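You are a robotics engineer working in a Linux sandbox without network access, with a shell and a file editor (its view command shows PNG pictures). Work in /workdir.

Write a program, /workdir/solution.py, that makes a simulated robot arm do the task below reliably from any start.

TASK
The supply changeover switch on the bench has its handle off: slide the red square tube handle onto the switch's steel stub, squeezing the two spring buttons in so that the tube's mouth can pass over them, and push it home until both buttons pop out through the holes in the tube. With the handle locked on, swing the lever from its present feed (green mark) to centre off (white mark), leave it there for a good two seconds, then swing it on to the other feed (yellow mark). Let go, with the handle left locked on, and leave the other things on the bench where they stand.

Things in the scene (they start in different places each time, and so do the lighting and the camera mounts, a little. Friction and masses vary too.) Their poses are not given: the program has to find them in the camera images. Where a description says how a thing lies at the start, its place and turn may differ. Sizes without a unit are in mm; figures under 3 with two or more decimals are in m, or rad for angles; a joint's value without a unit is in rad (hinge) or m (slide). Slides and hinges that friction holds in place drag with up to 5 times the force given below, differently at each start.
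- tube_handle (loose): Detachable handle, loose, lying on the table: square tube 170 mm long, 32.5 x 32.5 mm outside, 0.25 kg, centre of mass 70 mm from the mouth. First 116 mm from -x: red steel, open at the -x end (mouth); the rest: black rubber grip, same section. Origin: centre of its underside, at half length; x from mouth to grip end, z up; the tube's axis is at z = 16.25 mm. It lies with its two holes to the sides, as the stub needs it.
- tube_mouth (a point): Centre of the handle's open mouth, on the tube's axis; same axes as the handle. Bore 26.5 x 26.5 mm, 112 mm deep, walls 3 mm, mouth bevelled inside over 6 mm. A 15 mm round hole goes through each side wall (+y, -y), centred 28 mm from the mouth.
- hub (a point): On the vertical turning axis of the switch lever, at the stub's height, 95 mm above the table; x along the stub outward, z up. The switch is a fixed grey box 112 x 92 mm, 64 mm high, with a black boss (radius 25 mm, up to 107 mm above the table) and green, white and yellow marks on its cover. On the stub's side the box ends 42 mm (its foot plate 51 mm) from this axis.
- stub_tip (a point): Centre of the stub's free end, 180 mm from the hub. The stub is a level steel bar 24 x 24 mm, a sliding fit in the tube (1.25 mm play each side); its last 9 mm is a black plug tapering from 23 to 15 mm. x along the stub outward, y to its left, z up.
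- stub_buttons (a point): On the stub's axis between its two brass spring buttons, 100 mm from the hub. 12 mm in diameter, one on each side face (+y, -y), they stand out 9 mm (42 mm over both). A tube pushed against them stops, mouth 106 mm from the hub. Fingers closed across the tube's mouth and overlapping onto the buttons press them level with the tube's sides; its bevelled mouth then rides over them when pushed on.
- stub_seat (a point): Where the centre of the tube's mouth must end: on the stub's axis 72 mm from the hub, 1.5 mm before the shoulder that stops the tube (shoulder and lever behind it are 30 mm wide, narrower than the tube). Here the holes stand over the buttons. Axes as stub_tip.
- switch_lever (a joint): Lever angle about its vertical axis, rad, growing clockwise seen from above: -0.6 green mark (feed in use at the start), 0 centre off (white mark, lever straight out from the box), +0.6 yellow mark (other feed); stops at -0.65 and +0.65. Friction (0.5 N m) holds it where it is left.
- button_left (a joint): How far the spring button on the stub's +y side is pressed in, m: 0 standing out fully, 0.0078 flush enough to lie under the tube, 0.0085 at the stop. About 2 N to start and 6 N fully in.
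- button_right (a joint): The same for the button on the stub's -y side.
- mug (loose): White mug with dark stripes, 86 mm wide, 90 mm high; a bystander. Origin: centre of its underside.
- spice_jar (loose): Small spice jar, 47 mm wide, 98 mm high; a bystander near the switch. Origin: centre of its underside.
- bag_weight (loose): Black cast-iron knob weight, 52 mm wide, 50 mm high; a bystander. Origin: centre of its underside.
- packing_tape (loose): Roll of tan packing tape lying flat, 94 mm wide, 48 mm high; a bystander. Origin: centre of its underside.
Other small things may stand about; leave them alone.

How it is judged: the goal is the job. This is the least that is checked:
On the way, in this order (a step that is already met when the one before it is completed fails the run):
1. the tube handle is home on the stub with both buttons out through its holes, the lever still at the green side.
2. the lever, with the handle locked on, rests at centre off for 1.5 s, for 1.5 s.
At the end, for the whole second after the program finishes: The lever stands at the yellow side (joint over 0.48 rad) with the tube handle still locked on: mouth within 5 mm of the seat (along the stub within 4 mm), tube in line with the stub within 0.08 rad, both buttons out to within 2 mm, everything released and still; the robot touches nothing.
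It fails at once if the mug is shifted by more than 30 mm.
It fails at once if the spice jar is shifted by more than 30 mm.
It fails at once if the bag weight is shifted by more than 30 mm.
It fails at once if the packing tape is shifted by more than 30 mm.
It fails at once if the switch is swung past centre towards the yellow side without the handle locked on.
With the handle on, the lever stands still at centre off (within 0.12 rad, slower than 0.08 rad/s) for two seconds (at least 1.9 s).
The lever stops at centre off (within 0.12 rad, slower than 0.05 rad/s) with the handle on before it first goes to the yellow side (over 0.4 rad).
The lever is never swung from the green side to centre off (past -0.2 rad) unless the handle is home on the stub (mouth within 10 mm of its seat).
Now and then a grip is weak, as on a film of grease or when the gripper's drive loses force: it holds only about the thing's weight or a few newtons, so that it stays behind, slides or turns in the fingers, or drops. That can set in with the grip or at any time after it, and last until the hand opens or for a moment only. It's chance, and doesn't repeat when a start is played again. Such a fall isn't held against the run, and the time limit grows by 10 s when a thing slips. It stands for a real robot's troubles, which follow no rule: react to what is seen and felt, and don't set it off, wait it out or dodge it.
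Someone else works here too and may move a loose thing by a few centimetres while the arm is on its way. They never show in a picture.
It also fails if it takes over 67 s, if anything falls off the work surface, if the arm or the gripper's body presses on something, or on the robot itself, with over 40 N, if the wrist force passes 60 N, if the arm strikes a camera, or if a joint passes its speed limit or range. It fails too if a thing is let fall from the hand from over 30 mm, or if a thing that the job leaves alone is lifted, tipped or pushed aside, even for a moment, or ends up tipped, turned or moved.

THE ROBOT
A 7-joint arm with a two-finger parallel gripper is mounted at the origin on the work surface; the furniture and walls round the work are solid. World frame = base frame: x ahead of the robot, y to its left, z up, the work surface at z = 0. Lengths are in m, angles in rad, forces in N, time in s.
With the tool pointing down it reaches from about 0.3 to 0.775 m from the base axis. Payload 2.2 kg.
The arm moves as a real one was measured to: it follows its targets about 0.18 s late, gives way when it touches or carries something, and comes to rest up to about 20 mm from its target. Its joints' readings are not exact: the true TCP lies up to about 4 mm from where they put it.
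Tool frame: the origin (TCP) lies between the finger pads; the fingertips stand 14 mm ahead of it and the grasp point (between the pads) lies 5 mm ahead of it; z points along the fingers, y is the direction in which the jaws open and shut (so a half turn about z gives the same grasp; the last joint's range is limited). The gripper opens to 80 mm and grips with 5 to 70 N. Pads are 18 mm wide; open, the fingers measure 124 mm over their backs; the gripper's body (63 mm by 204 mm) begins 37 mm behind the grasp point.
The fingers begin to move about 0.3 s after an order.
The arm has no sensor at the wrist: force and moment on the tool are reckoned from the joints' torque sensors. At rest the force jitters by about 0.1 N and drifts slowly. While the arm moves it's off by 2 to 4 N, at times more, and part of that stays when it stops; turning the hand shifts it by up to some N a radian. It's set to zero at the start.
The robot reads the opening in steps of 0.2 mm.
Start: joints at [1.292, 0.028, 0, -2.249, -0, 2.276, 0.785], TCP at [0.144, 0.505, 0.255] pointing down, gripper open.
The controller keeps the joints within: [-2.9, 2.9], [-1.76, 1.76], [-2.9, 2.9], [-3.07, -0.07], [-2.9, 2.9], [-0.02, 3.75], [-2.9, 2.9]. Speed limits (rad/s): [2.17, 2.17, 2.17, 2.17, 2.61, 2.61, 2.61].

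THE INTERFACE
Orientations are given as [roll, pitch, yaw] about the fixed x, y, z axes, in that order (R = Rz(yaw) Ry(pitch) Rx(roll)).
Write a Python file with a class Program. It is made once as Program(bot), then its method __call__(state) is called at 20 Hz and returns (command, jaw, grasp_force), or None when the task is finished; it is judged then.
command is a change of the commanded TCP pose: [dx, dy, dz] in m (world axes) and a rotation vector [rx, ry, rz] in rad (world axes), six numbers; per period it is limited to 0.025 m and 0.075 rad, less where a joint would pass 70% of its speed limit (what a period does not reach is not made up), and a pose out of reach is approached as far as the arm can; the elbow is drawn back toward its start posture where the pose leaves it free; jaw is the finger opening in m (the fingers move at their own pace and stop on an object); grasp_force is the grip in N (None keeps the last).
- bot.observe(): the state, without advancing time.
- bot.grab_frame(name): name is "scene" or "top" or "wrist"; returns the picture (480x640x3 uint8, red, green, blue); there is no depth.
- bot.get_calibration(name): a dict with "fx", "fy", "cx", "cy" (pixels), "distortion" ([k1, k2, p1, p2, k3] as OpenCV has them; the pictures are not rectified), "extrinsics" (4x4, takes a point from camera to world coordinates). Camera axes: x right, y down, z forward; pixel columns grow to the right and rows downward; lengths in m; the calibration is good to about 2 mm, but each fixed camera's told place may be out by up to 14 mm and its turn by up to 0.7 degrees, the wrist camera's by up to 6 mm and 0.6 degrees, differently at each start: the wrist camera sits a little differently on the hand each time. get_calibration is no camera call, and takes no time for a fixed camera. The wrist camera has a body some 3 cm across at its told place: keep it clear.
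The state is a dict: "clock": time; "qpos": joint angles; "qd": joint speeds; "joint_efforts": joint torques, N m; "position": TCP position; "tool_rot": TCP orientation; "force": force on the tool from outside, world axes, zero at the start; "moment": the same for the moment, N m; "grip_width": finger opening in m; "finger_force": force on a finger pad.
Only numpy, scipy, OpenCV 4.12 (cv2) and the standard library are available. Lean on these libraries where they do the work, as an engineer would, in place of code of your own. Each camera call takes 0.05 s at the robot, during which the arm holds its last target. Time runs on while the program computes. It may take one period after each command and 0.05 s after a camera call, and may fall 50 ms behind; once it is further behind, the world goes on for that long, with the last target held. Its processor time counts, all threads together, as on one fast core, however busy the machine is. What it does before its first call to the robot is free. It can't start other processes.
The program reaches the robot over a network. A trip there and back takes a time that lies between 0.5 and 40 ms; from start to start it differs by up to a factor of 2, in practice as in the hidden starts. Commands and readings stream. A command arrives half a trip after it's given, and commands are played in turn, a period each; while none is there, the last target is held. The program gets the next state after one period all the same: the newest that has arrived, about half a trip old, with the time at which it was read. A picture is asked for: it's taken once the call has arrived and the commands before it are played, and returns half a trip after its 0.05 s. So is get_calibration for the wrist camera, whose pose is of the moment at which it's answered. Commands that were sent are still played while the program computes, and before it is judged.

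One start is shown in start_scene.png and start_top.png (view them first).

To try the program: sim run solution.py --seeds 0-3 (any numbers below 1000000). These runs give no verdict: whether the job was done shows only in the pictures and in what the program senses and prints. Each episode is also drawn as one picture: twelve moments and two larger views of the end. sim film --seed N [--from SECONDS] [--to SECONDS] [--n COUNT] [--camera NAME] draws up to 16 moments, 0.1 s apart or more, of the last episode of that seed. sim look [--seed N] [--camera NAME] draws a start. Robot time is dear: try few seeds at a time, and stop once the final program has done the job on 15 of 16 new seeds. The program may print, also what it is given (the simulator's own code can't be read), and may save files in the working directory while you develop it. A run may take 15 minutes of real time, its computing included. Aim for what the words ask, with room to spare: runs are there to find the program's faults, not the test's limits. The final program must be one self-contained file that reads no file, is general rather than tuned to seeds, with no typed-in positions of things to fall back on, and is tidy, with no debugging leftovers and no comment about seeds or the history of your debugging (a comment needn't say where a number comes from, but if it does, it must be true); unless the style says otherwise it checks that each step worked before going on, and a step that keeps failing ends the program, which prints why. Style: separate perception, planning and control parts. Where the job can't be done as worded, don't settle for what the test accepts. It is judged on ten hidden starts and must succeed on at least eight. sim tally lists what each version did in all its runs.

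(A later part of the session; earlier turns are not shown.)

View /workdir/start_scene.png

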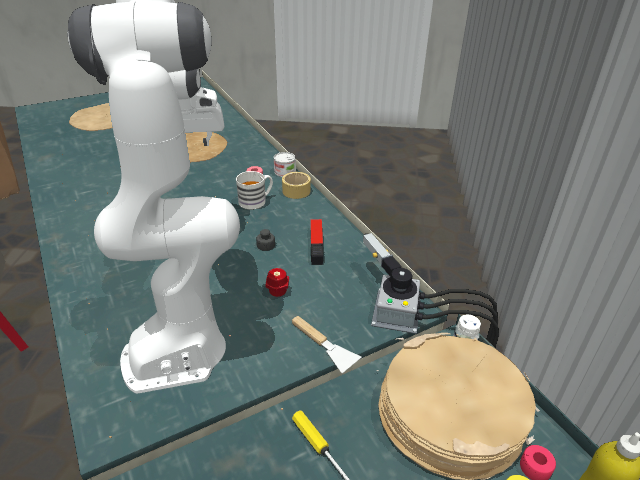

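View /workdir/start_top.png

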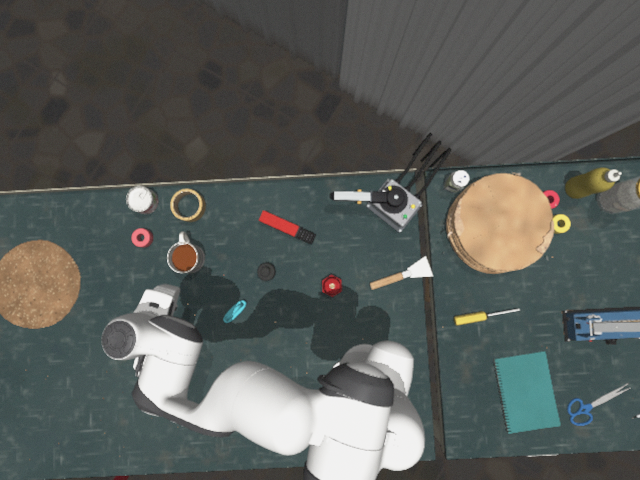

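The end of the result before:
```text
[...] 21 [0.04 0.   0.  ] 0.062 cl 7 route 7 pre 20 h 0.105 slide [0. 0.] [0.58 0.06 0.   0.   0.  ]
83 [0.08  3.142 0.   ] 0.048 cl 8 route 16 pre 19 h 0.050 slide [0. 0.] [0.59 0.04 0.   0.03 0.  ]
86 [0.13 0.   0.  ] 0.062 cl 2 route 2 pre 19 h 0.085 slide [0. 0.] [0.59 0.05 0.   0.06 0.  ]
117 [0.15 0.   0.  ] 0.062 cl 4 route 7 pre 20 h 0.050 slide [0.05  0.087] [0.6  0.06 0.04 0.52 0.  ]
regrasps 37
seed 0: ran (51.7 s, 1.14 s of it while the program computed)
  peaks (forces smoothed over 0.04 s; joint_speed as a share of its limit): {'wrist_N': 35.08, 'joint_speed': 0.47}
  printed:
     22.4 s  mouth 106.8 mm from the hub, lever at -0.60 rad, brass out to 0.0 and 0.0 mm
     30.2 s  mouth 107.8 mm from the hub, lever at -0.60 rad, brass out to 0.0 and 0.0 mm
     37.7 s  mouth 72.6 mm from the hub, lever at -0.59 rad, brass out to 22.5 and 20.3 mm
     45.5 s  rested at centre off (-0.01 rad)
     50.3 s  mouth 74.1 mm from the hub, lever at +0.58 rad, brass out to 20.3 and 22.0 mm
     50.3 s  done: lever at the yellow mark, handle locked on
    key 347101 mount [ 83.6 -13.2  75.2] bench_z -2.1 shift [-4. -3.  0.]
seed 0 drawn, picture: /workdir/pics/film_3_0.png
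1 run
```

View /workdir/pics/film_3_0.png

```bash
cd /workdir; cat > tl.py <<'E'
from lib import *
import pickle,sys
np.set_printoptions(precision=1,suppress=True,linewidth=220,sign=' ',floatmode='fixed')
D=pickle.load(open(f'd/r{sys.argv[1]}.pkl','rb')); L=D['log']
if len(sys.argv)==2:
    last=None
    for l in L:
        if l['where']!=last: last=l['where']; print(f"{l['st']['clock']:.2f} {last}")
else:
    a,b,n=float(sys.argv[2]),float(sys.argv[3]),int(sys.argv[4])
    for l in [l for l in L if a<=l['st']['clock']<=b][::n]:
        sw=l['switch'] if l['switch'] is not None else pose(); R=matrix(sw)[:3,:3]
        k=[1e3,1e3,1e3,57.3,57.3]
        print(f"{l['st']['clock']:.2f}",relative(sw,l['hand'])*k,(relative(sw,l['ref'])-relative(sw,l['hand']))*k,'F',l['st']['force']@R,'trim',l['trim'][:3]@R*1e3,f"w {l['st']['grip_width']*1e3:.1f} ff {l['st']['finger_force']:.0f}",l['where'][-22:])
E
cat > fr.py <<'E'
import pickle,sys,cv2,numpy as np
D=pickle.load(open(f'd/r{sys.argv[1]}.pkl','rb'))
a,b=(float(sys.argv[2]),float(sys.argv[3])) if len(sys.argv)>2 else (0,99)
I=[]
for n,im,st in D['fr']:
    if a<=st['clock']<=b:
        im=im[...,::-1].copy(); cv2.putText(im,'%.1f'%st['clock'],(5,30),0,1,(0,255,255),2); I.append(im)
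c=4 if len(I)>6 else 3 if len(I)>4 else 2
while len(I)%c: I.append(I[0]*0)
M=np.vstack([np.hstack(I[i:i+c]) for i in range(0,len(I),c)]); k=min(1,1800/M.shape[1])
cv2.imwrite('m.png',cv2.resize(M,None,fx=k,fy=k,interpolation=cv2.INTER_AREA))
E
python3 tl.py 347101 | paste - - ; python3 tl.py 347101 14 38 3; python3 fr.py 347101
```

View /workdir/m.png

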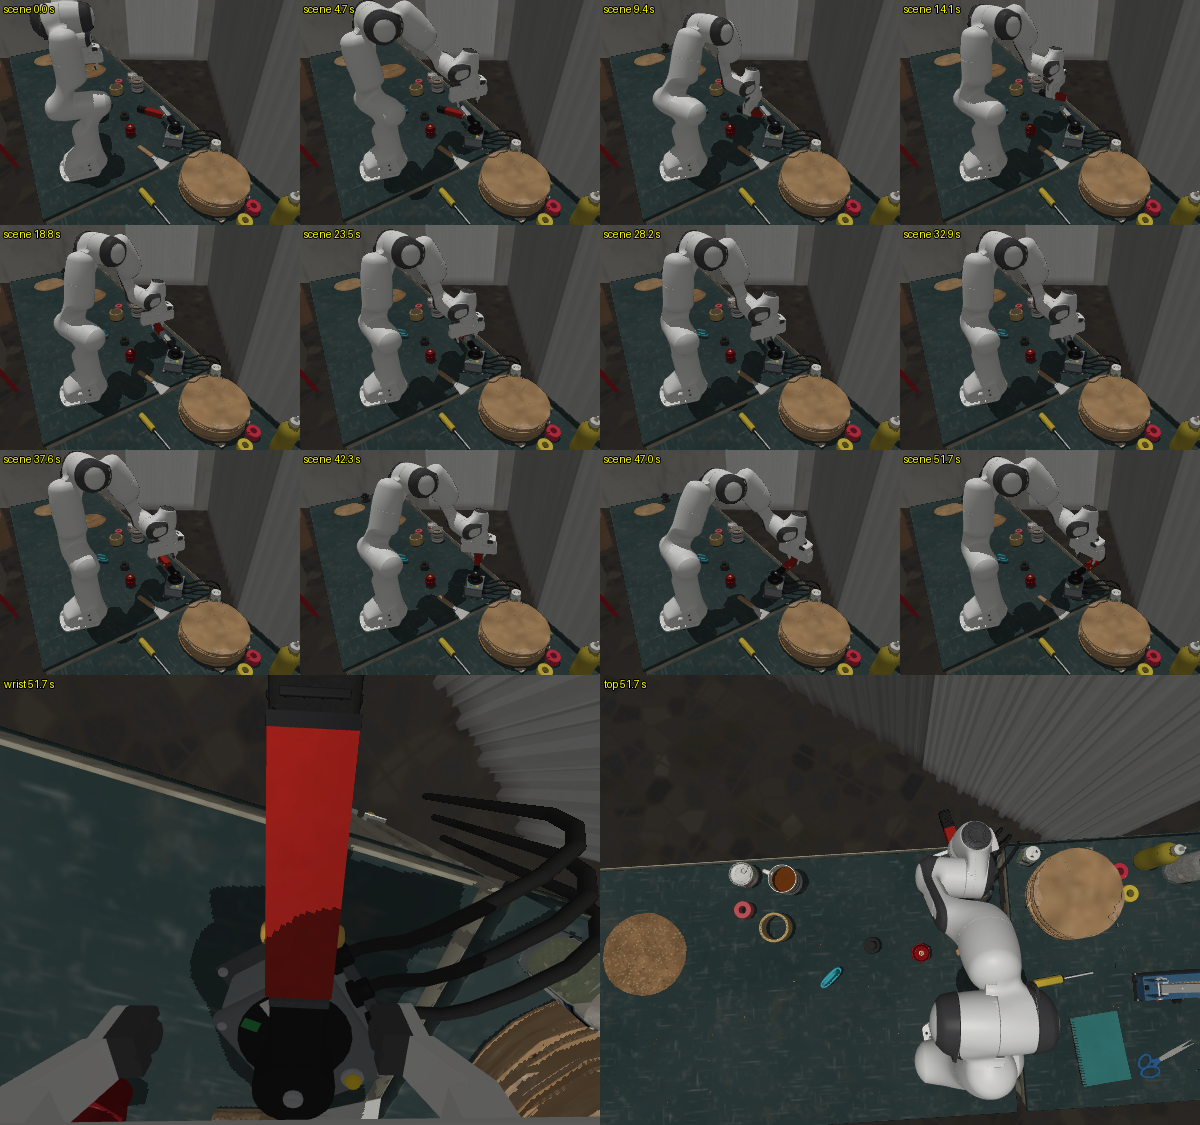

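```text
0.03 survey/move	3.12 survey/wrist/come_to_rest
3.98 survey/move	4.72 survey/wrist/come_to_rest
4.88 put_on_stub/pick/reach_for_tube/move	6.07 put_on_stub/pick/reach_for_tube/wrist/come_to_rest
6.52 put_on_stub/pick/reach_for_tube/move	7.92 put_on_stub/pick/reach_for_tube/wrist/come_to_rest
8.12 put_on_stub/pick/reach_for_tube/move	9.82 put_on_stub/pick/close/wait
10.68 put_on_stub/pick/move	11.93 put_on_stub/insert/carry/move
15.92 put_on_stub/insert/move	19.56 put_on_stub/insert/push_inward/press
20.21 put_on_stub/insert/push_inward/wait	20.36 put_on_stub/insert/open
21.05 lock/inspect/move	21.90 lock/inspect/wrist/come_to_rest
22.30 lock/take_on_stub/move	24.16 lock/take_on_stub/close/wait
25.21 lock/push_home/press	27.16 lock/push_home/wait
27.71 lock/open	28.36 lock/inspect/move
29.76 lock/inspect/wrist/come_to_rest	30.11 lock/take_on_stub/move
31.91 lock/take_on_stub/close/wait	32.96 lock/push_home/press
34.71 lock/push_home/wait	35.26 lock/open
35.86 lock/inspect/move	37.31 lock/inspect/wrist/come_to_rest
37.61 throw/take_on_stub/move	39.65 throw/take_on_stub/close/wait
40.70 throw/swing	42.45 throw/swing/wait
42.85 throw/dwell/wait	45.45 throw/swing
47.25 throw/swing/wait	47.60 throw/open
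48.20 throw/inspect/move	49.85 throw/inspect/wrist/come_to_rest
50.20 	
14.02 [256.7   1.0  46.0  41.7  -0.1] [-3.5  6.7  1.1 -0.5  0.1] F [-0.2  7.3 -2.0] trim [-7.1  1.9  2.6] w 32.2 ff 60 stub/insert/carry/move
14.17 [253.3   6.6  41.5  41.8  -0.2] [ 1.4  0.3  5.7 -5.0  0.2] F [-0.5  7.7 -1.2] trim [-7.5  2.8  4.0] w 32.2 ff 60 stub/insert/carry/move
14.32 [251.7   8.9  39.5  40.9  -0.3] [  6.1  -3.8   7.6 -13.1   0.2] F [-0.7  7.9 -1.4] trim [-7.1  2.6  6.4] w 32.2 ff 60 stub/insert/carry/move
14.47 [251.5   8.4  40.8  35.7  -0.2] [  9.8  -5.2   6.3 -18.4  -0.0] F [-1.5  6.9 -2.2] trim [-6.5  2.2  8.7] w 32.2 ff 60 stub/insert/carry/move
14.62 [252.3   7.7  43.3  26.8  -0.0] [ 12.4  -6.3   3.8 -19.5  -0.2] F [-2.1  6.3 -3.9] trim [-5.7  1.9 10.2] w 32.2 ff 60 stub/insert/carry/move
14.77 [ 254.9    8.0   45.7   16.8    0.1] [ 11.8  -7.7   1.4 -15.5  -0.4] F [-0.5  4.7 -4.2] trim [-4.9  1.3 10.9] w 32.2 ff 60 stub/insert/carry/move
14.92 [ 258.5    7.8   47.5    8.2    0.1] [ 8.8 -7.8 -0.4 -8.4 -0.4] F [-1.6  2.8 -3.9] trim [-4.1  0.0 11.0] w 32.2 ff 60 stub/insert/carry/move
15.07 [ 260.7    6.6   49.1    3.3    0.0] [ 6.5 -6.6 -2.0 -3.4 -0.4] F [-1.0  3.6 -3.2] trim [-2.6 -1.8 10.5] w 32.2 ff 60 stub/insert/carry/move
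15.22 [261.2   5.0  50.3   1.8  -0.1] [ 6.0 -5.0 -3.2 -1.9 -0.3] F [-1.1  4.2 -2.7] trim [-0.7 -3.6  9.6] w 32.2 ff 60 stub/insert/carry/move
15.37 [261.9   3.6  51.5   1.4  -0.2] [ 5.4 -3.7 -8.6 -1.5 -0.2] F [-1.3  4.1 -3.2] trim [ 1.1 -4.9  8.2] w 32.2 ff 60 stub/insert/carry/move
15.52 [262.6   2.4  52.4   1.0  -0.2] [  4.6  -2.4 -39.1  -1.1  -0.1] F [-1.5  4.6 -2.8] trim [ 2.7 -5.8  6.8] w 32.2 ff 60 stub/insert/carry/move
15.67 [262.7   2.3  45.5   0.5  -0.3] [  4.5  -2.3 -36.5  -0.6  -0.1] F [-0.1  1.7 -0.8] trim [ 4.2 -6.6  6.6] w 32.2 ff 60 stub/insert/carry/move
15.82 [262.5   2.4  23.8   0.1  -0.1] [  4.7  -2.5 -14.7  -0.2  -0.2] F [ 0.7  2.7 -3.0] trim [ 5.8 -7.4  6.5] w 32.2 ff 60 stub/insert/carry/move
16.06 [265.8   0.1   8.5  -0.2   0.2] [-0.1 -0.1  0.6  0.0 -0.5] F [ 1.4  3.6 -2.8] trim [ 6.7 -7.8  6.5] w 32.2 ff 60 ut_on_stub/insert/move
16.21 [268.1  -2.1  10.2  -0.2  -0.0] [-7.3  2.1 -1.1  0.0 -0.3] F [ 1.2  3.7 -3.3] trim [ 6.6 -7.3  6.3] w 32.2 ff 60 ut_on_stub/insert/move
16.36 [268.0  -2.7  10.5  -0.3  -0.1] [-8.7  2.7 -1.4  0.2 -0.2] F [ 1.4  4.4 -2.5] trim [ 6.1 -6.4  5.9] w 32.2 ff 60 ut_on_stub/insert/move
16.51 [265.6  -4.1  10.5  -0.6  -0.1] [-6.3  4.1 -1.4  0.5 -0.2] F [ 2.5  3.0 -3.1] trim [ 5.5 -5.3  5.4] w 32.2 ff 60 ut_on_stub/insert/move
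16.66 [263.9  -5.0  10.4  -0.9  -0.1] [-4.6  5.0 -1.4  0.7 -0.2] F [ 2.9  3.3 -3.1] trim [ 4.2 -3.7  4.9] w 32.2 ff 60 ut_on_stub/insert/move
16.81 [263.9  -4.9  10.3  -0.9  -0.1] [-4.6  4.8 -1.2  0.7 -0.2] F [ 2.9  3.1 -3.4] trim [ 2.6 -2.1  4.5] w 32.2 ff 60 ut_on_stub/insert/move
16.96 [263.7  -3.7   9.4  -0.9  -0.2] [-4.4  3.7 -0.3  0.7 -0.1] F [ 1.9  2.4 -3.1] trim [ 1.1 -0.7  4.3] w 32.2 ff 60 ut_on_stub/insert/move
17.11 [262.7  -2.3   7.9  -0.9  -0.2] [-3.4  2.3  1.1  0.7 -0.1] F [ 2.2  1.8 -1.8] trim [-0.1  0.2  4.5] w 32.2 ff 60 ut_on_stub/insert/move
17.26 [261.6  -1.2   6.7  -1.0  -0.3] [-2.3  1.2  2.4  0.8 -0.1] F [ 1.9  1.8 -2.3] trim [-1.0  0.8  5.2] w 32.2 ff 60 ut_on_stub/insert/move
17.41 [260.9  -0.6   5.9  -1.0  -0.3] [-1.6  0.6  3.2  0.9 -0.0] F [ 1.3  1.5 -2.3] trim [-1.5  1.0  6.1] w 32.2 ff 60 ut_on_stub/insert/move
17.56 [260.5  -0.4   5.6  -1.0  -0.3] [-1.2  0.4  3.4  0.8  0.0] F [ 0.8  2.0 -2.8] trim [-2.0  1.2  7.2] w 32.2 ff 60 ut_on_stub/insert/move
17.71 [260.3  -0.6   5.8  -0.7  -0.4] [-1.0  0.5  3.3  0.6  0.1] F [ 1.1  2.4 -3.1] trim [-2.3  1.3  8.4] w 32.2 ff 60 ut_on_stub/insert/move
17.86 [260.1  -0.7   6.6  -0.5  -0.4] [-0.8  0.7  2.5  0.4  0.1] F [ 1.5  2.8 -3.6] trim [-2.6  1.5  9.3] w 32.2 ff 60 ut_on_stub/insert/move
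18.01 [260.0  -0.6   7.8  -0.4  -0.5] [-2.5  0.6  1.3  0.2  0.2] F [ 1.1  2.3 -3.6] trim [-2.9  1.7  9.8] w 32.2 ff 60 ut_on_stub/insert/move
18.16 [259.7  -0.4   8.8  -0.3  -0.5] [-8.8  0.4  0.3  0.1  0.2] F [ 1.5  2.0 -3.8] trim [-3.1  1.9 10.0] w 32.2 ff 60 ut_on_stub/insert/move
18.31 [257.2  -0.0   9.2  -0.2  -0.5] [-13.4   0.0  -0.1   0.0   0.2] F [ 1.3  2.1 -3.9] trim [-3.3  1.9 10.0] w 32.2 ff 60 ut_on_stub/insert/move
18.46 [250.7   0.1   9.2  -0.1  -0.4] [-14.1  -0.1  -0.1  -0.0   0.1] F [ 0.7  1.9 -2.4] trim [-3.3  1.9 10.0] w 32.2 ff 60 ut_on_stub/insert/move
18.61 [243.2   0.6   9.1  -0.3  -0.4] [-13.1  -0.7   0.0   0.1   0.1] F [ 2.2  3.2 -2.2] trim [-3.4  1.8 10.0] w 32.2 ff 60 ut_on_stub/insert/move
18.76 [237.3   2.4   8.8  -0.3  -0.3] [-10.0  -2.5   0.3   0.1   0.0] F [ 6.4  4.7 -3.1] trim [-3.4  1.4 10.0] w 32.2 ff 60 ut_on_stub/insert/move
18.91 [232.7   2.6   9.6  -0.2  -0.4] [-13.8  -2.6  -0.5   0.0   0.1] F [ 0.8  2.4 -3.1] trim [-3.4  1.4 10.0] w 32.2 ff 60 ut_on_stub/insert/move
19.06 [227.1   2.5   9.3  -0.2  -0.4] [-19.6  -2.5  -0.2   0.0   0.1] F [ 0.8  2.1 -3.1] trim [-3.4  1.4 10.0] w 32.2 ff 60 ut_on_stub/insert/move
19.21 [219.3   2.4   9.2  -0.1  -0.4] [-23.1  -2.4  -0.2  -0.1   0.1] F [ 2.7  2.8 -2.9] trim [-3.4  1.4 10.0] w 32.2 ff 60 ut_on_stub/insert/move
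19.36 [207.9   2.1   9.2  -0.1  -0.3] [-22.9  -2.2  -0.1  -0.1   0.0] F [ 1.1  4.8 -3.8] trim [-3.4  1.4 10.0] w 32.2 ff 60 ut_on_stub/insert/move
19.51 [195.5   1.9   9.1  -0.0  -0.3] [-16.3  -1.9  -0.1  -0.1  -0.0] F [ 2.2  3.2 -3.2] trim [-3.4  1.4 10.0] w 32.2 ff 60 ut_on_stub/insert/move
19.66 [184.5   1.6   9.1  -0.0  -0.2] [-9.7 -1.6 -0.1 -0.2 -0.1] F [ 3.4  2.7 -1.9] trim [-3.4  1.4 10.0] w 32.2 ff 60 sert/push_inward/press
19.81 [178.3   1.5   9.3   0.0  -0.2] [-8.0 -1.5 -0.2 -0.2 -0.1] F [ 7.4  2.8 -2.2] trim [-3.4  1.4 10.0] w 32.2 ff 60 sert/push_inward/press
19.96 [178.2   1.6   9.7   0.1  -0.3] [-12.4  -1.6  -0.6  -0.3  -0.0] F [ 7.1  2.8 -2.4] trim [-3.4  1.4 10.0] w 32.2 ff 60 sert/push_inward/press
20.11 [178.1   1.8   9.8   0.3  -0.3] [-16.8  -1.8  -0.7  -0.5   0.0] F [ 9.0  2.6 -2.4] trim [-3.4  1.4 10.0] w 32.2 ff 60 sert/push_inward/press
20.26 [177.9   1.9  10.0   0.4  -0.5] [-18.1  -1.9  -0.9  -0.6   0.1] F [11.5  2.8 -3.1] trim [-3.4  1.4 10.0] w 32.2 ff 60 nsert/push_inward/wait
20.50 [177.8   2.0  10.2   0.5  -0.6] [ 0.0 -0.1 -0.1 -0.0  0.1] F [12.0  2.4 -3.4] trim [-3.4  1.4 10.0] w 32.2 ff 60 ut_on_stub/insert/open
20.65 [178.6   2.2  10.3   0.6  -0.6] [-0.7 -0.3 -0.2 -0.1  0.1] F [ 2.7  1.1 -2.4] trim [-3.4  1.4 10.0] w 32.2 ff 60 ut_on_stub/insert/open
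20.80 [178.6   2.1  10.6   0.6  -0.6] [-0.8 -0.2 -0.5 -0.1  0.1] F [ 2.6  1.8 -2.4] trim [-3.4  1.4 10.0] w 32.5 ff 26 ut_on_stub/insert/open
20.95 [178.3   1.2  12.2   0.6  -0.7] [-0.4  0.7 -2.0 -0.1  0.2] F [ 1.8  2.0 -1.2] trim [-3.4  1.4 10.0] w 43.8 ff 0 ut_on_stub/insert/open
21.10 [177.9   0.1  13.9   0.6  -0.8] [-3.8  2.4 -1.2 -0.1  0.3] F [ 1.6  2.3 -0.9] trim [-3.4  1.8  9.2] w 58.6 ff 0 lock/inspect/move
21.25 [177.6  -0.0  14.3   0.5  -0.8] [-18.6   5.1   8.9  -0.2   0.4] F [ 1.9  2.3 -0.7] trim [-3.6  2.5  8.0] w 73.5 ff 0 lock/inspect/move
21.40 [173.1   0.4  15.8   0.5  -0.8] [-36.7   8.4  23.1  -0.3   0.6] F [ 3.4  1.7 -0.3] trim [-4.0  3.3  7.3] w 79.7 ff 0 lock/inspect/move
21.55 [158.5   1.8  23.2   0.4  -0.8] [-40.9  10.1  28.7  -0.3   0.8] F [ 3.8  1.6 -2.5] trim [-4.0  4.3  7.1] w 79.9 ff 0 lock/inspect/move
21.70 [135.6   4.0  38.0  -0.1  -0.8] [-25.5   9.2  19.1   0.1   0.8] F [ 1.7  1.9 -2.4] trim [-3.6  5.7  7.3] w 79.9 ff 0 lock/inspect/move
21.85 [116.9   7.7  53.1  -0.4  -0.7] [-6.9  5.5  4.0  0.4  0.7] F [ 1.8  1.0 -0.5] trim [-3.4  7.2  7.2] w 79.9 ff 0 lock/inspect/move
22.00 [111.1  12.4  60.5  -0.3  -0.6] [-1.0  0.8 -3.4  0.3  0.6] F [ 1.4  1.9 -0.4] trim [-3.7  7.9  6.4] w 79.9 ff 0 ect/wrist/come_to_rest
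22.15 [110.2  15.8  60.3  -0.0  -0.4] [-0.2 -2.6 -3.2  0.0  0.4] F [ 1.7  1.4 -0.4] trim [-3.8  7.4  5.2] w 79.9 ff 0 ect/wrist/come_to_rest
22.30 [109.7  17.3  59.0   0.2  -0.2] [ 0.3 -4.7 -3.1 -0.3  0.2] F [ 1.7  1.6 -0.2] trim [-3.7  6.1  4.4] w 79.9 ff 0 lock/take_on_stub/move
22.61 [109.6  17.3  59.0   0.3  -0.1] [ -0.8  -7.6 -14.9  -0.4   0.1] F [ 1.9  1.6  0.0] trim [-3.6  4.7  3.8] w 79.9 ff 0 lock/take_on_stub/move
22.76 [109.5  17.6  58.3   0.2  -0.1] [ -2.4 -12.7 -33.7  -0.3   0.1] F [ 2.2  1.5  0.9] trim [-3.4  3.3  3.6] w 79.9 ff 0 lock/take_on_stub/move
22.91 [ 107.9   17.4   50.1    0.1    0.0] [ -2.2 -16.5 -41.2  -0.1  -0.0] F [ 2.3  2.6  2.3] trim [-3.0  1.4  3.8] w 79.9 ff 0 lock/take_on_stub/move
23.06 [105.0  15.7  32.0  -0.2   0.2] [  0.3 -15.7 -27.0   0.2  -0.2] F [-1.0  2.9  1.6] trim [-2.1 -1.1  4.3] w 79.9 ff 0 lock/take_on_stub/move
23.21 [103.4  12.6  15.0  -0.3   0.5] [  1.9 -12.6 -10.0   0.3  -0.5] F [ 0.8  3.9  0.2] trim [-1.1 -4.3  4.7] w 79.9 ff 0 lock/take_on_stub/move
23.36 [104.0   8.0   8.5  -0.3   0.6] [ 1.3 -8.0 -3.5  0.3 -0.6] F [ 0.7  4.0 -0.6] trim [-0.5 -7.2  4.3] w 79.9 ff 0 lock/take_on_stub/move
23.51 [105.4   3.1   9.6  -0.1   0.5] [-0.2 -3.1 -4.6  0.1 -0.5] F [ 0.9  4.2 -0.6] trim [-0.4 -8.7  3.0] w 79.9 ff 0 lock/take_on_stub/move
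23.66 [ 105.9    0.3   11.0    0.1    0.4] [-0.6 -0.3 -6.0 -0.1 -0.4] F [-0.4  4.0 -1.1] trim [-0.6 -9.1  1.1] w 79.9 ff 0 lock/take_on_stub/move
23.81 [105.4  -0.6  10.3   0.2   0.4] [-0.1  0.6 -5.3 -0.2 -0.4] F [-0.2  4.1 -0.7] trim [-0.7 -9.0 -0.8] w 79.9 ff 0 lock/take_on_stub/move
23.96 [104.8  -0.8   8.4   0.3   0.4] [ 0.4  0.8 -3.4 -0.3 -0.4] F [ 0.4  3.5 -0.8] trim [-0.6 -8.7 -2.1] w 79.9 ff 0 lock/take_on_stub/move
24.11 [104.6  -0.7   6.2   0.3   0.4] [ 0.7  0.7 -1.2 -0.3 -0.4] F [ 0.0  2.8 -0.9] trim [-0.4 -8.4 -2.8] w 79.9 ff 0 lock/take_on_stub/move
24.26 [104.6  -0.6   4.7   0.3   0.3] [ 0.7  0.6  0.3 -0.3 -0.3] F [-0.1  2.0 -0.5] trim [-0.4 -8.4 -2.8] w 79.9 ff 0 ake_on_stub/close/wait
24.41 [104.7  -0.5   4.1   0.3   0.3] [ 0.5  0.5  0.9 -0.3 -0.3] F [-0.7  1.9 -0.1] trim [-0.4 -8.4 -2.8] w 79.9 ff 0 ake_on_stub/close/wait
24.56 [104.8  -0.5   4.1   0.3   0.2] [ 0.5  0.5  0.9 -0.3 -0.2] F [-0.5  2.1 -0.1] trim [-0.4 -8.4 -2.8] w 77.2 ff 0 ake_on_stub/close/wait
24.71 [104.8  -0.5   4.1   0.3   0.2] [ 0.4  0.5  0.9 -0.3 -0.2] F [-0.5  2.1 -0.1] trim [-0.4 -8.4 -2.8] w 63.6 ff 0 ake_on_stub/close/wait
24.86 [104.9  -0.6   4.1   0.2   0.2] [ 0.4  0.6  0.9 -0.2 -0.2] F [-0.5  2.2 -0.1] trim [-0.4 -8.4 -2.8] w 48.6 ff 0 ake_on_stub/close/wait
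25.01 [104.9  -0.5   4.1   0.2   0.2] [ 0.4  0.5  0.9 -0.2 -0.2] F [-0.4  2.9  1.0] trim [-0.4 -8.4 -2.8] w 33.6 ff 4 ake_on_stub/close/wait
25.16 [104.9  -0.5   4.1   0.2   0.2] [ 0.4  0.5  0.9 -0.2 -0.2] F [-0.9  3.0  0.8] trim [-0.4 -8.4 -2.8] w 31.6 ff 60 ake_on_stub/close/wait
25.31 [104.9  -0.5   4.0   0.2   0.2] [-5.6  0.5  1.0 -0.2 -0.2] F [-0.9  2.9 -0.0] trim [-0.4 -8.4 -2.8] w 32.5 ff 10 lock/push_home/press
25.46 [104.5  -0.6   4.0   0.3   0.2] [-11.2   0.6   1.0  -0.3  -0.2] F [ 0.6  3.2 -0.6] trim [-0.4 -8.4 -2.8] w 32.5 ff 10 lock/push_home/press
25.61 [100.8  -1.2   3.6   0.4   0.2] [-13.5   1.2   1.4  -0.4  -0.2] F [ 0.6  4.2 -0.9] trim [-0.4 -8.4 -2.8] w 30.0 ff 5 lock/push_home/press
25.76 [98.0 -1.1  3.0  0.3  0.1] [-16.7   1.1   2.0  -0.3  -0.1] F [ 6.1  6.7  5.1] trim [-0.4 -8.4 -2.8] w 25.9 ff 60 lock/push_home/press
25.91 [97.9 -1.1  3.0  0.3 -0.1] [-22.6   1.1   2.0  -0.3   0.1] F [ 7.6  7.2  4.5] trim [-0.4 -8.4 -2.8] w 25.9 ff 60 lock/push_home/press
26.06 [97.8 -1.1  3.0  0.4 -0.2] [-28.5   1.1   2.0  -0.4   0.2] F [ 10.5   7.5   4.5] trim [-0.4 -8.4 -2.8] w 25.9 ff 60 lock/push_home/press
26.21 [97.7 -1.1  3.0  0.5 -0.4] [-34.4   1.1   2.0  -0.5   0.4] F [ 13.2   8.0   4.1] trim [-0.4 -8.4 -2.8] w 25.9 ff 60 lock/push_home/press
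26.36 [97.6 -1.1  3.0  0.6 -0.5] [-40.3   1.1   2.0  -0.6   0.5] F [ 16.1   8.4   3.5] trim [-0.4 -8.4 -2.8] w 25.9 ff 60 lock/push_home/press
26.51 [97.5 -1.1  3.0  0.6 -0.7] [-46.2   1.1   2.0  -0.6   0.7] F [ 18.9   8.7   3.2] trim [-0.4 -8.4 -2.8] w 25.9 ff 60 lock/push_home/press
26.66 [97.4 -1.1  2.9  0.7 -0.8] [-52.1   1.1   2.1  -0.7   0.8] F [ 21.9   8.9   2.6] trim [-0.4 -8.4 -2.8] w 25.9 ff 60 lock/push_home/press
26.81 [97.3 -1.1  2.9  0.8 -1.0] [-58.0   1.1   2.1  -0.8   1.0] F [ 24.7   8.7   2.0] trim [-0.4 -8.4 -2.8] w 25.9 ff 60 lock/push_home/press
26.96 [97.1 -1.1  2.9  0.9 -1.1] [-63.9   1.1   2.1  -0.9   1.1] F [ 27.7   9.0   1.4] trim [-0.4 -8.4 -2.8] w 25.9 ff 60 lock/push_home/press
27.11 [97.0 -1.2  2.9  1.0 -1.3] [-69.8   1.2   2.1  -1.0   1.3] F [ 30.8   8.8   0.7] trim [-0.4 -8.4 -2.8] w 25.9 ff 60 lock/push_home/press
27.26 [96.9 -1.2  2.9  1.1 -1.4] [-69.6   1.2   2.1  -1.1   1.4] F [33.9  8.7 -0.1] trim [-0.4 -8.4 -2.8] w 25.9 ff 60 lock/push_home/wait
27.41 [96.9 -1.2  2.9  1.1 -1.5] [ 0.0  0.0  0.0  0.0  0.0] F [34.3  8.4 -0.6] trim [-0.4 -8.4 -2.8] w 25.9 ff 60 lock/push_home/wait
27.56 [97.2 -1.1  2.9  1.2 -1.6] [-0.3 -0.1  0.0 -0.0  0.1] F [24.3  6.8 -0.4] trim [-0.4 -8.4 -2.8] w 25.9 ff 60 lock/push_home/wait
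27.71 [98.1 -0.9  2.8  1.2 -2.0] [-1.2 -0.2  0.1 -0.1  0.4] F [ 1.1  5.5  1.7] trim [-0.4 -8.4 -2.8] w 25.9 ff 60 lock/open
27.86 [98.1 -0.9  2.8  1.2 -2.0] [-1.1 -0.2  0.1 -0.1  0.4] F [ 1.1  5.5  1.6] trim [-0.4 -8.4 -2.8] w 25.9 ff 60 lock/open
28.01 [98.1 -0.9  2.8  1.2 -2.0] [-1.1 -0.2  0.1 -0.1  0.4] F [ 1.1  5.5  1.6] trim [-0.4 -8.4 -2.8] w 25.9 ff 60 lock/open
28.16 [98.1 -1.4  2.8  1.2 -2.0] [-1.2  0.3  0.1 -0.0  0.5] F [ 0.8  4.1  1.1] trim [-0.4 -8.4 -2.8] w 32.9 ff 4 lock/open
28.31 [98.4 -1.5  2.6  1.2 -2.0] [-1.4  0.3  0.3 -0.1  0.5] F [-0.7  2.8  0.3] trim [-0.4 -8.4 -2.8] w 47.4 ff 0 lock/open
28.46 [98.4 -2.0  2.4  1.2 -2.0] [-2.4  3.2  9.5 -0.3  0.7] F [-0.3  2.7  0.1] trim [-0.9 -8.2 -2.6] w 62.4 ff 0 lock/inspect/move
28.61 [98.4 -2.0  2.4  1.2 -2.0] [-4.7  9.2 32.1 -0.7  1.4] F [-0.4  2.6  0.2] trim [-1.3 -7.9 -2.4] w 77.0 ff 0 lock/inspect/move
28.76 [97.8 -3.5  5.9  1.6 -1.9] [-6.0 15.6 46.7 -1.5  1.8] F [ 1.0  2.5 -1.3] trim [-1.8 -7.3 -2.5] w 79.9 ff 0 lock/inspect/move
28.91 [95.3 -4.9 22.3  1.7 -1.3] [-3.8 18.1 34.8 -1.7  1.3] F [ 0.5  3.1 -1.5] trim [-1.9 -5.2 -2.9] w 79.9 ff 0 lock/inspect/move
29.06 [93.4 -3.6 42.8  1.4 -0.9] [-2.0 16.8 14.3 -1.4  0.9] F [ 0.2  2.5 -1.3] trim [-2.0 -1.4 -3.7] w 79.9 ff 0 lock/inspect/move
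29.21 [92.4  1.3 51.3  1.0 -0.7] [-0.9 11.9  5.8 -1.0  0.7] F [-0.8  2.1 -0.7] trim [-2.2  2.7 -3.0] w 79.9 ff 0 lock/inspect/move
29.36 [91.5  7.3 49.7  0.6 -0.5] [-0.0  5.9  7.5 -0.6  0.5] F [-0.3  1.4 -0.2] trim [-2.3  5.3 -0.8] w 79.9 ff 0 lock/inspect/move
29.51 [91.3 11.2 47.8  0.3 -0.3] [ 0.1  2.0  9.3 -0.3  0.3] F [-0.5  1.3 -0.9] trim [-2.3  6.3  2.1] w 79.9 ff 0 lock/inspect/move
29.66 [91.4 13.0 49.1  0.1 -0.1] [ 0.0  0.2  8.0 -0.1  0.1] F [-0.3  1.4 -2.1] trim [-2.3  6.5  5.0] w 79.9 ff 0 lock/inspect/move
29.81 [91.5 13.7 52.5 -0.0 -0.0] [-0.1 -0.5  4.6  0.0  0.0] F [ 0.9  2.0 -2.6] trim [-2.3  6.4  6.9] w 79.9 ff 0 ect/wrist/come_to_rest
29.96 [91.5 13.9 55.9 -0.1 -0.0] [-0.1 -0.7  1.2  0.1  0.0] F [ 1.0  2.7 -2.2] trim [-2.3  6.2  7.6] w 79.9 ff 0 ect/wrist/come_to_rest
30.11 [91.4 14.2 58.6  0.1 -0.0] [ 0.3 -1.1 -2.8  0.1  0.0] F [ 0.4  2.3 -2.3] trim [-2.3  5.9  7.4] w 79.9 ff 0 lock/take_on_stub/move
30.41 [ 91.4  14.3  58.6   0.1   0.0] [  3.7  -4.2 -14.6   0.0  -0.0] F [ 0.8  2.0 -2.1] trim [-2.3  5.7  6.9] w 79.9 ff 0 lock/take_on_stub/move
30.56 [ 91.7  15.2  58.0   0.1   0.0] [  9.0 -10.2 -33.5  -0.0  -0.0] F [ 0.2  1.7 -1.1] trim [-2.4  5.3  6.6] w 79.9 ff 0 lock/take_on_stub/move
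30.71 [ 93.9  16.2  52.1   0.0   0.1] [ 11.2 -15.2 -43.2  -0.0  -0.1] F [ 0.4  2.0  2.5] trim [-2.7  4.2  6.6] w 79.9 ff 0 lock/take_on_stub/move
30.86 [97.8 16.0 35.5 -0.0  0.2] [  8.4 -16.0 -30.5   0.0  -0.2] F [ 0.4  2.0  2.3] trim [-3.0  2.1  6.9] w 79.9 ff 0 lock/take_on_stub/move
31.01 [100.9  14.8  18.1  -0.0   0.2] [  5.3 -14.8 -13.1   0.0  -0.2] F [-0.3  2.4  0.6] trim [-2.9 -1.2  7.5] w 79.9 ff 0 lock/take_on_stub/move
31.16 [ 102.2   10.9   11.1    0.0    0.2] [  4.1 -10.9  -6.1  -0.0  -0.2] F [-0.2  3.0  0.7] trim [-1.9 -4.9  6.6] w 79.9 ff 0 lock/take_on_stub/move
31.31 [ 103.3    5.8   12.2    0.0    0.1] [ 3.0 -5.8 -7.2 -0.0 -0.1] F [-0.2  2.1 -1.1] trim [-0.8 -7.4  4.4] w 79.9 ff 0 lock/take_on_stub/move
31.46 [ 104.0    2.3   13.5    0.0    0.1] [ 2.2 -2.3 -8.5 -0.0 -0.1] F [-0.2  2.9 -0.7] trim [ 0.0 -8.5  1.7] w 79.9 ff 0 lock/take_on_stub/move
31.61 [ 104.5    0.6   12.1    0.0    0.1] [ 1.8 -0.6 -7.1 -0.0 -0.1] F [-0.3  3.0 -0.1] trim [ 0.7 -8.8 -0.8] w 79.9 ff 0 lock/take_on_stub/move
31.76 [105.0  -0.4   9.2   0.1   0.1] [ 1.2  0.4 -4.2 -0.1 -0.1] F [-0.1  2.7  0.6] trim [ 1.1 -8.8 -2.5] w 79.9 ff 0 lock/take_on_stub/move
31.91 [105.7  -0.7   6.1   0.1   0.1] [ 0.6  0.7 -1.1 -0.1 -0.1] F [-0.4  1.4  1.0] trim [ 1.3 -8.7 -3.1] w 79.9 ff 0 ake_on_stub/close/wait
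32.06 [106.2  -0.8   4.1   0.1   0.1] [ 0.0  0.8  0.9 -0.1 -0.1] F [ 0.0  1.5  1.2] trim [ 1.3 -8.7 -3.1] w 79.9 ff 0 ake_on_stub/close/wait
32.21 [106.5  -0.8   3.5   0.2   0.1] [-0.3  0.8  1.5 -0.2 -0.1] F [-0.3  1.5  1.2] trim [ 1.3 -8.7 -3.1] w 79.9 ff 0 ake_on_stub/close/wait
32.36 [106.7  -1.0   3.6   0.2   0.1] [-0.4  1.0  1.4 -0.2 -0.1] F [-0.1  1.6  1.2] trim [ 1.3 -8.7 -3.1] w 73.1 ff 0 ake_on_stub/close/wait
32.51 [106.7  -1.0   3.7   0.2   0.1] [-0.4  1.0  1.3 -0.2 -0.1] F [-0.1  1.7  1.1] trim [ 1.3 -8.7 -3.1] w 58.6 ff 0 ake_on_stub/close/wait
32.66 [106.7  -1.0   3.7   0.2   0.1] [-0.4  1.0  1.3 -0.2 -0.1] F [-0.5  4.0  1.5] trim [ 1.3 -8.7 -3.1] w 43.6 ff 1 ake_on_stub/close/wait
32.81 [106.7  -1.0   3.6   0.2   0.1] [-0.4  1.0  1.4 -0.2 -0.1] F [-0.5  5.6  4.0] trim [ 1.3 -8.7 -3.1] w 31.8 ff 60 ake_on_stub/close/wait
32.96 [106.7  -1.0   3.6   0.2   0.1] [-2.5  1.0  1.4 -0.2 -0.1] F [-1.0  5.5  4.0] trim [ 1.3 -8.7 -3.1] w 31.8 ff 60 lock/push_home/press
33.11 [106.7  -1.0   3.6   0.2   0.1] [-8.4  1.0  1.4 -0.2 -0.1] F [-0.2  5.8  4.3] trim [ 1.3 -8.7 -3.1] w 31.8 ff 60 lock/push_home/press
33.26 [106.6  -1.0   3.6   0.2   0.1] [-14.3   1.0   1.4  -0.2  -0.1] F [ 2.2  6.3  4.2] trim [ 1.3 -8.7 -3.1] w 31.8 ff 60 lock/push_home/press
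33.41 [106.4  -1.1   3.6   0.2   0.1] [-20.2   1.1   1.4  -0.2  -0.1] F [ 4.8  6.9  4.3] trim [ 1.3 -8.7 -3.1] w 31.8 ff 60 lock/push_home/press
33.56 [106.3  -1.1   3.6   0.1   0.1] [-26.0   1.1   1.4  -0.1  -0.1] F [ 7.2  7.4  4.6] trim [ 1.3 -8.7 -3.1] w 31.8 ff 60 lock/push_home/press
33.71 [105.6  -1.1   3.5   0.1   0.1] [-31.3   1.1   1.5  -0.1  -0.1] F [ 9.1  6.4  2.7] trim [ 1.3 -8.7 -3.1] w 31.8 ff 60 lock/push_home/press
33.86 [102.4  -1.1   3.1  -0.3   0.2] [-34.2   1.1   1.9   0.3  -0.2] F [ 8.5  7.1  3.5] trim [ 1.3 -8.7 -3.1] w 31.6 ff 60 lock/push_home/press
34.01 [95.2 -1.2  2.3 -0.6  0.3] [-32.9   1.2   2.7   0.6  -0.3] F [ 12.8   8.8   4.3] trim [ 1.3 -8.7 -3.1] w 31.6 ff 60 lock/push_home/press
34.16 [88.3 -1.3  1.7 -0.7  0.4] [-32.1   1.3   3.3   0.7  -0.4] F [ 3.8  8.1  4.8] trim [ 1.3 -8.7 -3.1] w 31.6 ff 60 lock/push_home/press
34.31 [76.0 -1.3  1.1 -1.0  0.5] [-25.7   1.3   3.9   1.0  -0.5] F [ 6.2  9.0  4.9] trim [ 1.3 -8.7 -3.1] w 31.6 ff 60 lock/push_home/press
34.46 [71.5 -1.4  1.0 -1.0  0.5] [-27.3   1.4   4.0   1.0  -0.5] F [ 8.0  8.4  5.4] trim [ 1.3 -8.7 -3.1] w 31.8 ff 60 lock/push_home/press
34.61 [71.1 -1.4  1.0 -0.9  0.5] [-32.8   1.4   4.0   0.9  -0.5] F [ 11.2   8.6   5.6] trim [ 1.3 -8.7 -3.1] w 31.8 ff 60 lock/push_home/press
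34.76 [70.8 -1.4  1.0 -0.7  0.5] [-34.6   1.4   4.0   0.7  -0.5] F [ 14.4   8.6   5.6] trim [ 1.3 -8.7 -3.1] w 31.8 ff 60 lock/push_home/wait
34.91 [70.7 -1.4  1.1 -0.6  0.4] [-34.5   1.4   3.9   0.6  -0.4] F [ 16.0   8.6   5.4] trim [ 1.3 -8.7 -3.1] w 31.8 ff 60 lock/push_home/wait
35.06 [70.7 -1.4  1.1 -0.6  0.4] [-0.0 -0.0  0.0  0.0  0.0] F [ 16.0   8.6   5.4] trim [ 1.3 -8.7 -3.1] w 31.8 ff 60 lock/push_home/wait
35.21 [71.3 -1.3  1.1 -0.6  0.4] [-0.6 -0.1  0.0 -0.0  0.0] F [ 0.1  6.8  5.3] trim [ 1.3 -8.7 -3.1] w 31.6 ff 60 lock/push_home/wait
35.36 [71.3 -1.3  1.1 -0.6  0.4] [-0.6 -0.1 -0.0 -0.0  0.0] F [-0.1  6.8  5.3] trim [ 1.3 -8.7 -3.1] w 31.6 ff 60 lock/open
35.51 [71.3 -1.3  1.1 -0.6  0.4] [-0.6 -0.1  0.0 -0.0  0.0] F [-0.1  6.8  5.3] trim [ 1.3 -8.7 -3.1] w 31.6 ff 60 lock/open
35.66 [71.4 -1.9  1.2 -0.6  0.3] [-0.7  0.5 -0.1 -0.0  0.0] F [ 0.6  0.8 -0.4] trim [ 1.3 -8.7 -3.1] w 34.5 ff 0 lock/open
35.81 [71.5 -3.0  0.6 -0.7  0.3] [-0.8  1.6  0.4  0.0  0.1] F [ 0.1  2.2  0.2] trim [ 1.3 -8.7 -3.1] w 48.1 ff 0 lock/open
35.96 [71.5 -3.0  0.0 -0.7  0.3] [ 2.1  3.7  9.0  0.1  0.0] F [-0.1  2.3  0.7] trim [ 1.1 -8.1 -2.8] w 63.1 ff 0 lock/inspect/move
36.11 [71.7 -3.0  0.0 -0.7  0.3] [ 9.4  8.9 29.1  0.3 -0.1] F [-0.3  2.2  0.8] trim [ 0.8 -7.6 -2.5] w 77.4 ff 0 lock/inspect/move
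36.26 [74.6 -4.0  2.9 -0.6  0.2] [13.9 15.1 46.2  0.5 -0.2] F [-1.2  1.9 -1.6] trim [ 0.1 -6.8 -2.2] w 79.9 ff 0 lock/inspect/move
36.41 [82.3 -4.2 17.6 -0.3  0.2] [ 9.2 17.4 39.5  0.3 -0.2] F [-0.5  2.9 -2.9] trim [-1.4 -4.9 -2.0] w 79.9 ff 0 lock/inspect/move
36.56 [89.9 -3.2 39.2  0.1  0.1] [ 1.5 16.4 17.9 -0.1 -0.1] F [ 0.6  2.0 -0.7] trim [-3.3 -1.5 -2.1] w 79.9 ff 0 lock/inspect/move
36.71 [ 91.1   0.7  51.3   0.2   0.0] [ 0.4 12.5  5.8 -0.2 -0.0] F [ 0.7  3.3 -0.5] trim [-4.2  2.4 -1.9] w 79.9 ff 0 lock/inspect/move
36.86 [ 90.0   6.5  51.6   0.2   0.1] [ 1.4  6.7  5.5 -0.2 -0.1] F [ 1.0  1.8  0.4] trim [-3.8  5.3 -0.3] w 79.9 ff 0 lock/inspect/move
37.01 [ 89.2  11.0  49.5   0.2   0.2] [ 2.3  2.2  7.6 -0.2 -0.2] F [ 1.3  1.4 -0.3] trim [-3.2  6.4  2.0] w 79.9 ff 0 lock/inspect/move
37.16 [ 88.8  12.9  49.9   0.2   0.2] [ 2.6  0.2  7.3 -0.2 -0.2] F [ 1.1  1.1 -0.1] trim [-2.3  6.7  4.5] w 79.9 ff 0 lock/inspect/move
37.31 [ 88.7  13.6  52.4   0.1   0.2] [ 2.8 -0.4  4.8 -0.1 -0.2] F [-0.2  1.8 -0.7] trim [-1.4  6.6  6.4] w 79.9 ff 0 ect/wrist/come_to_rest
37.46 [ 88.7  13.6  55.4   0.1   0.2] [ 2.8 -0.4  1.8 -0.1 -0.2] F [-0.6  1.3 -0.7] trim [-0.5  6.4  7.3] w 79.9 ff 0 ect/wrist/come_to_rest
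37.61 [ 88.9  14.3  58.1   0.5   0.2] [ 3.5 -0.6 -1.8 -0.0 -0.2] F [-1.0  1.5 -1.2] trim [ 0.3  6.3  7.3] w 79.9 ff 0 hrow/take_on_stub/move
37.90 [ 89.7  14.4  58.4   0.5   0.2] [13.0 -2.6 -9.3 -0.1 -0.2] F [-1.6  1.9 -0.5] trim [ 0.9  6.2  6.9] w 79.9 ff 0 hrow/take_on_stub/move
```

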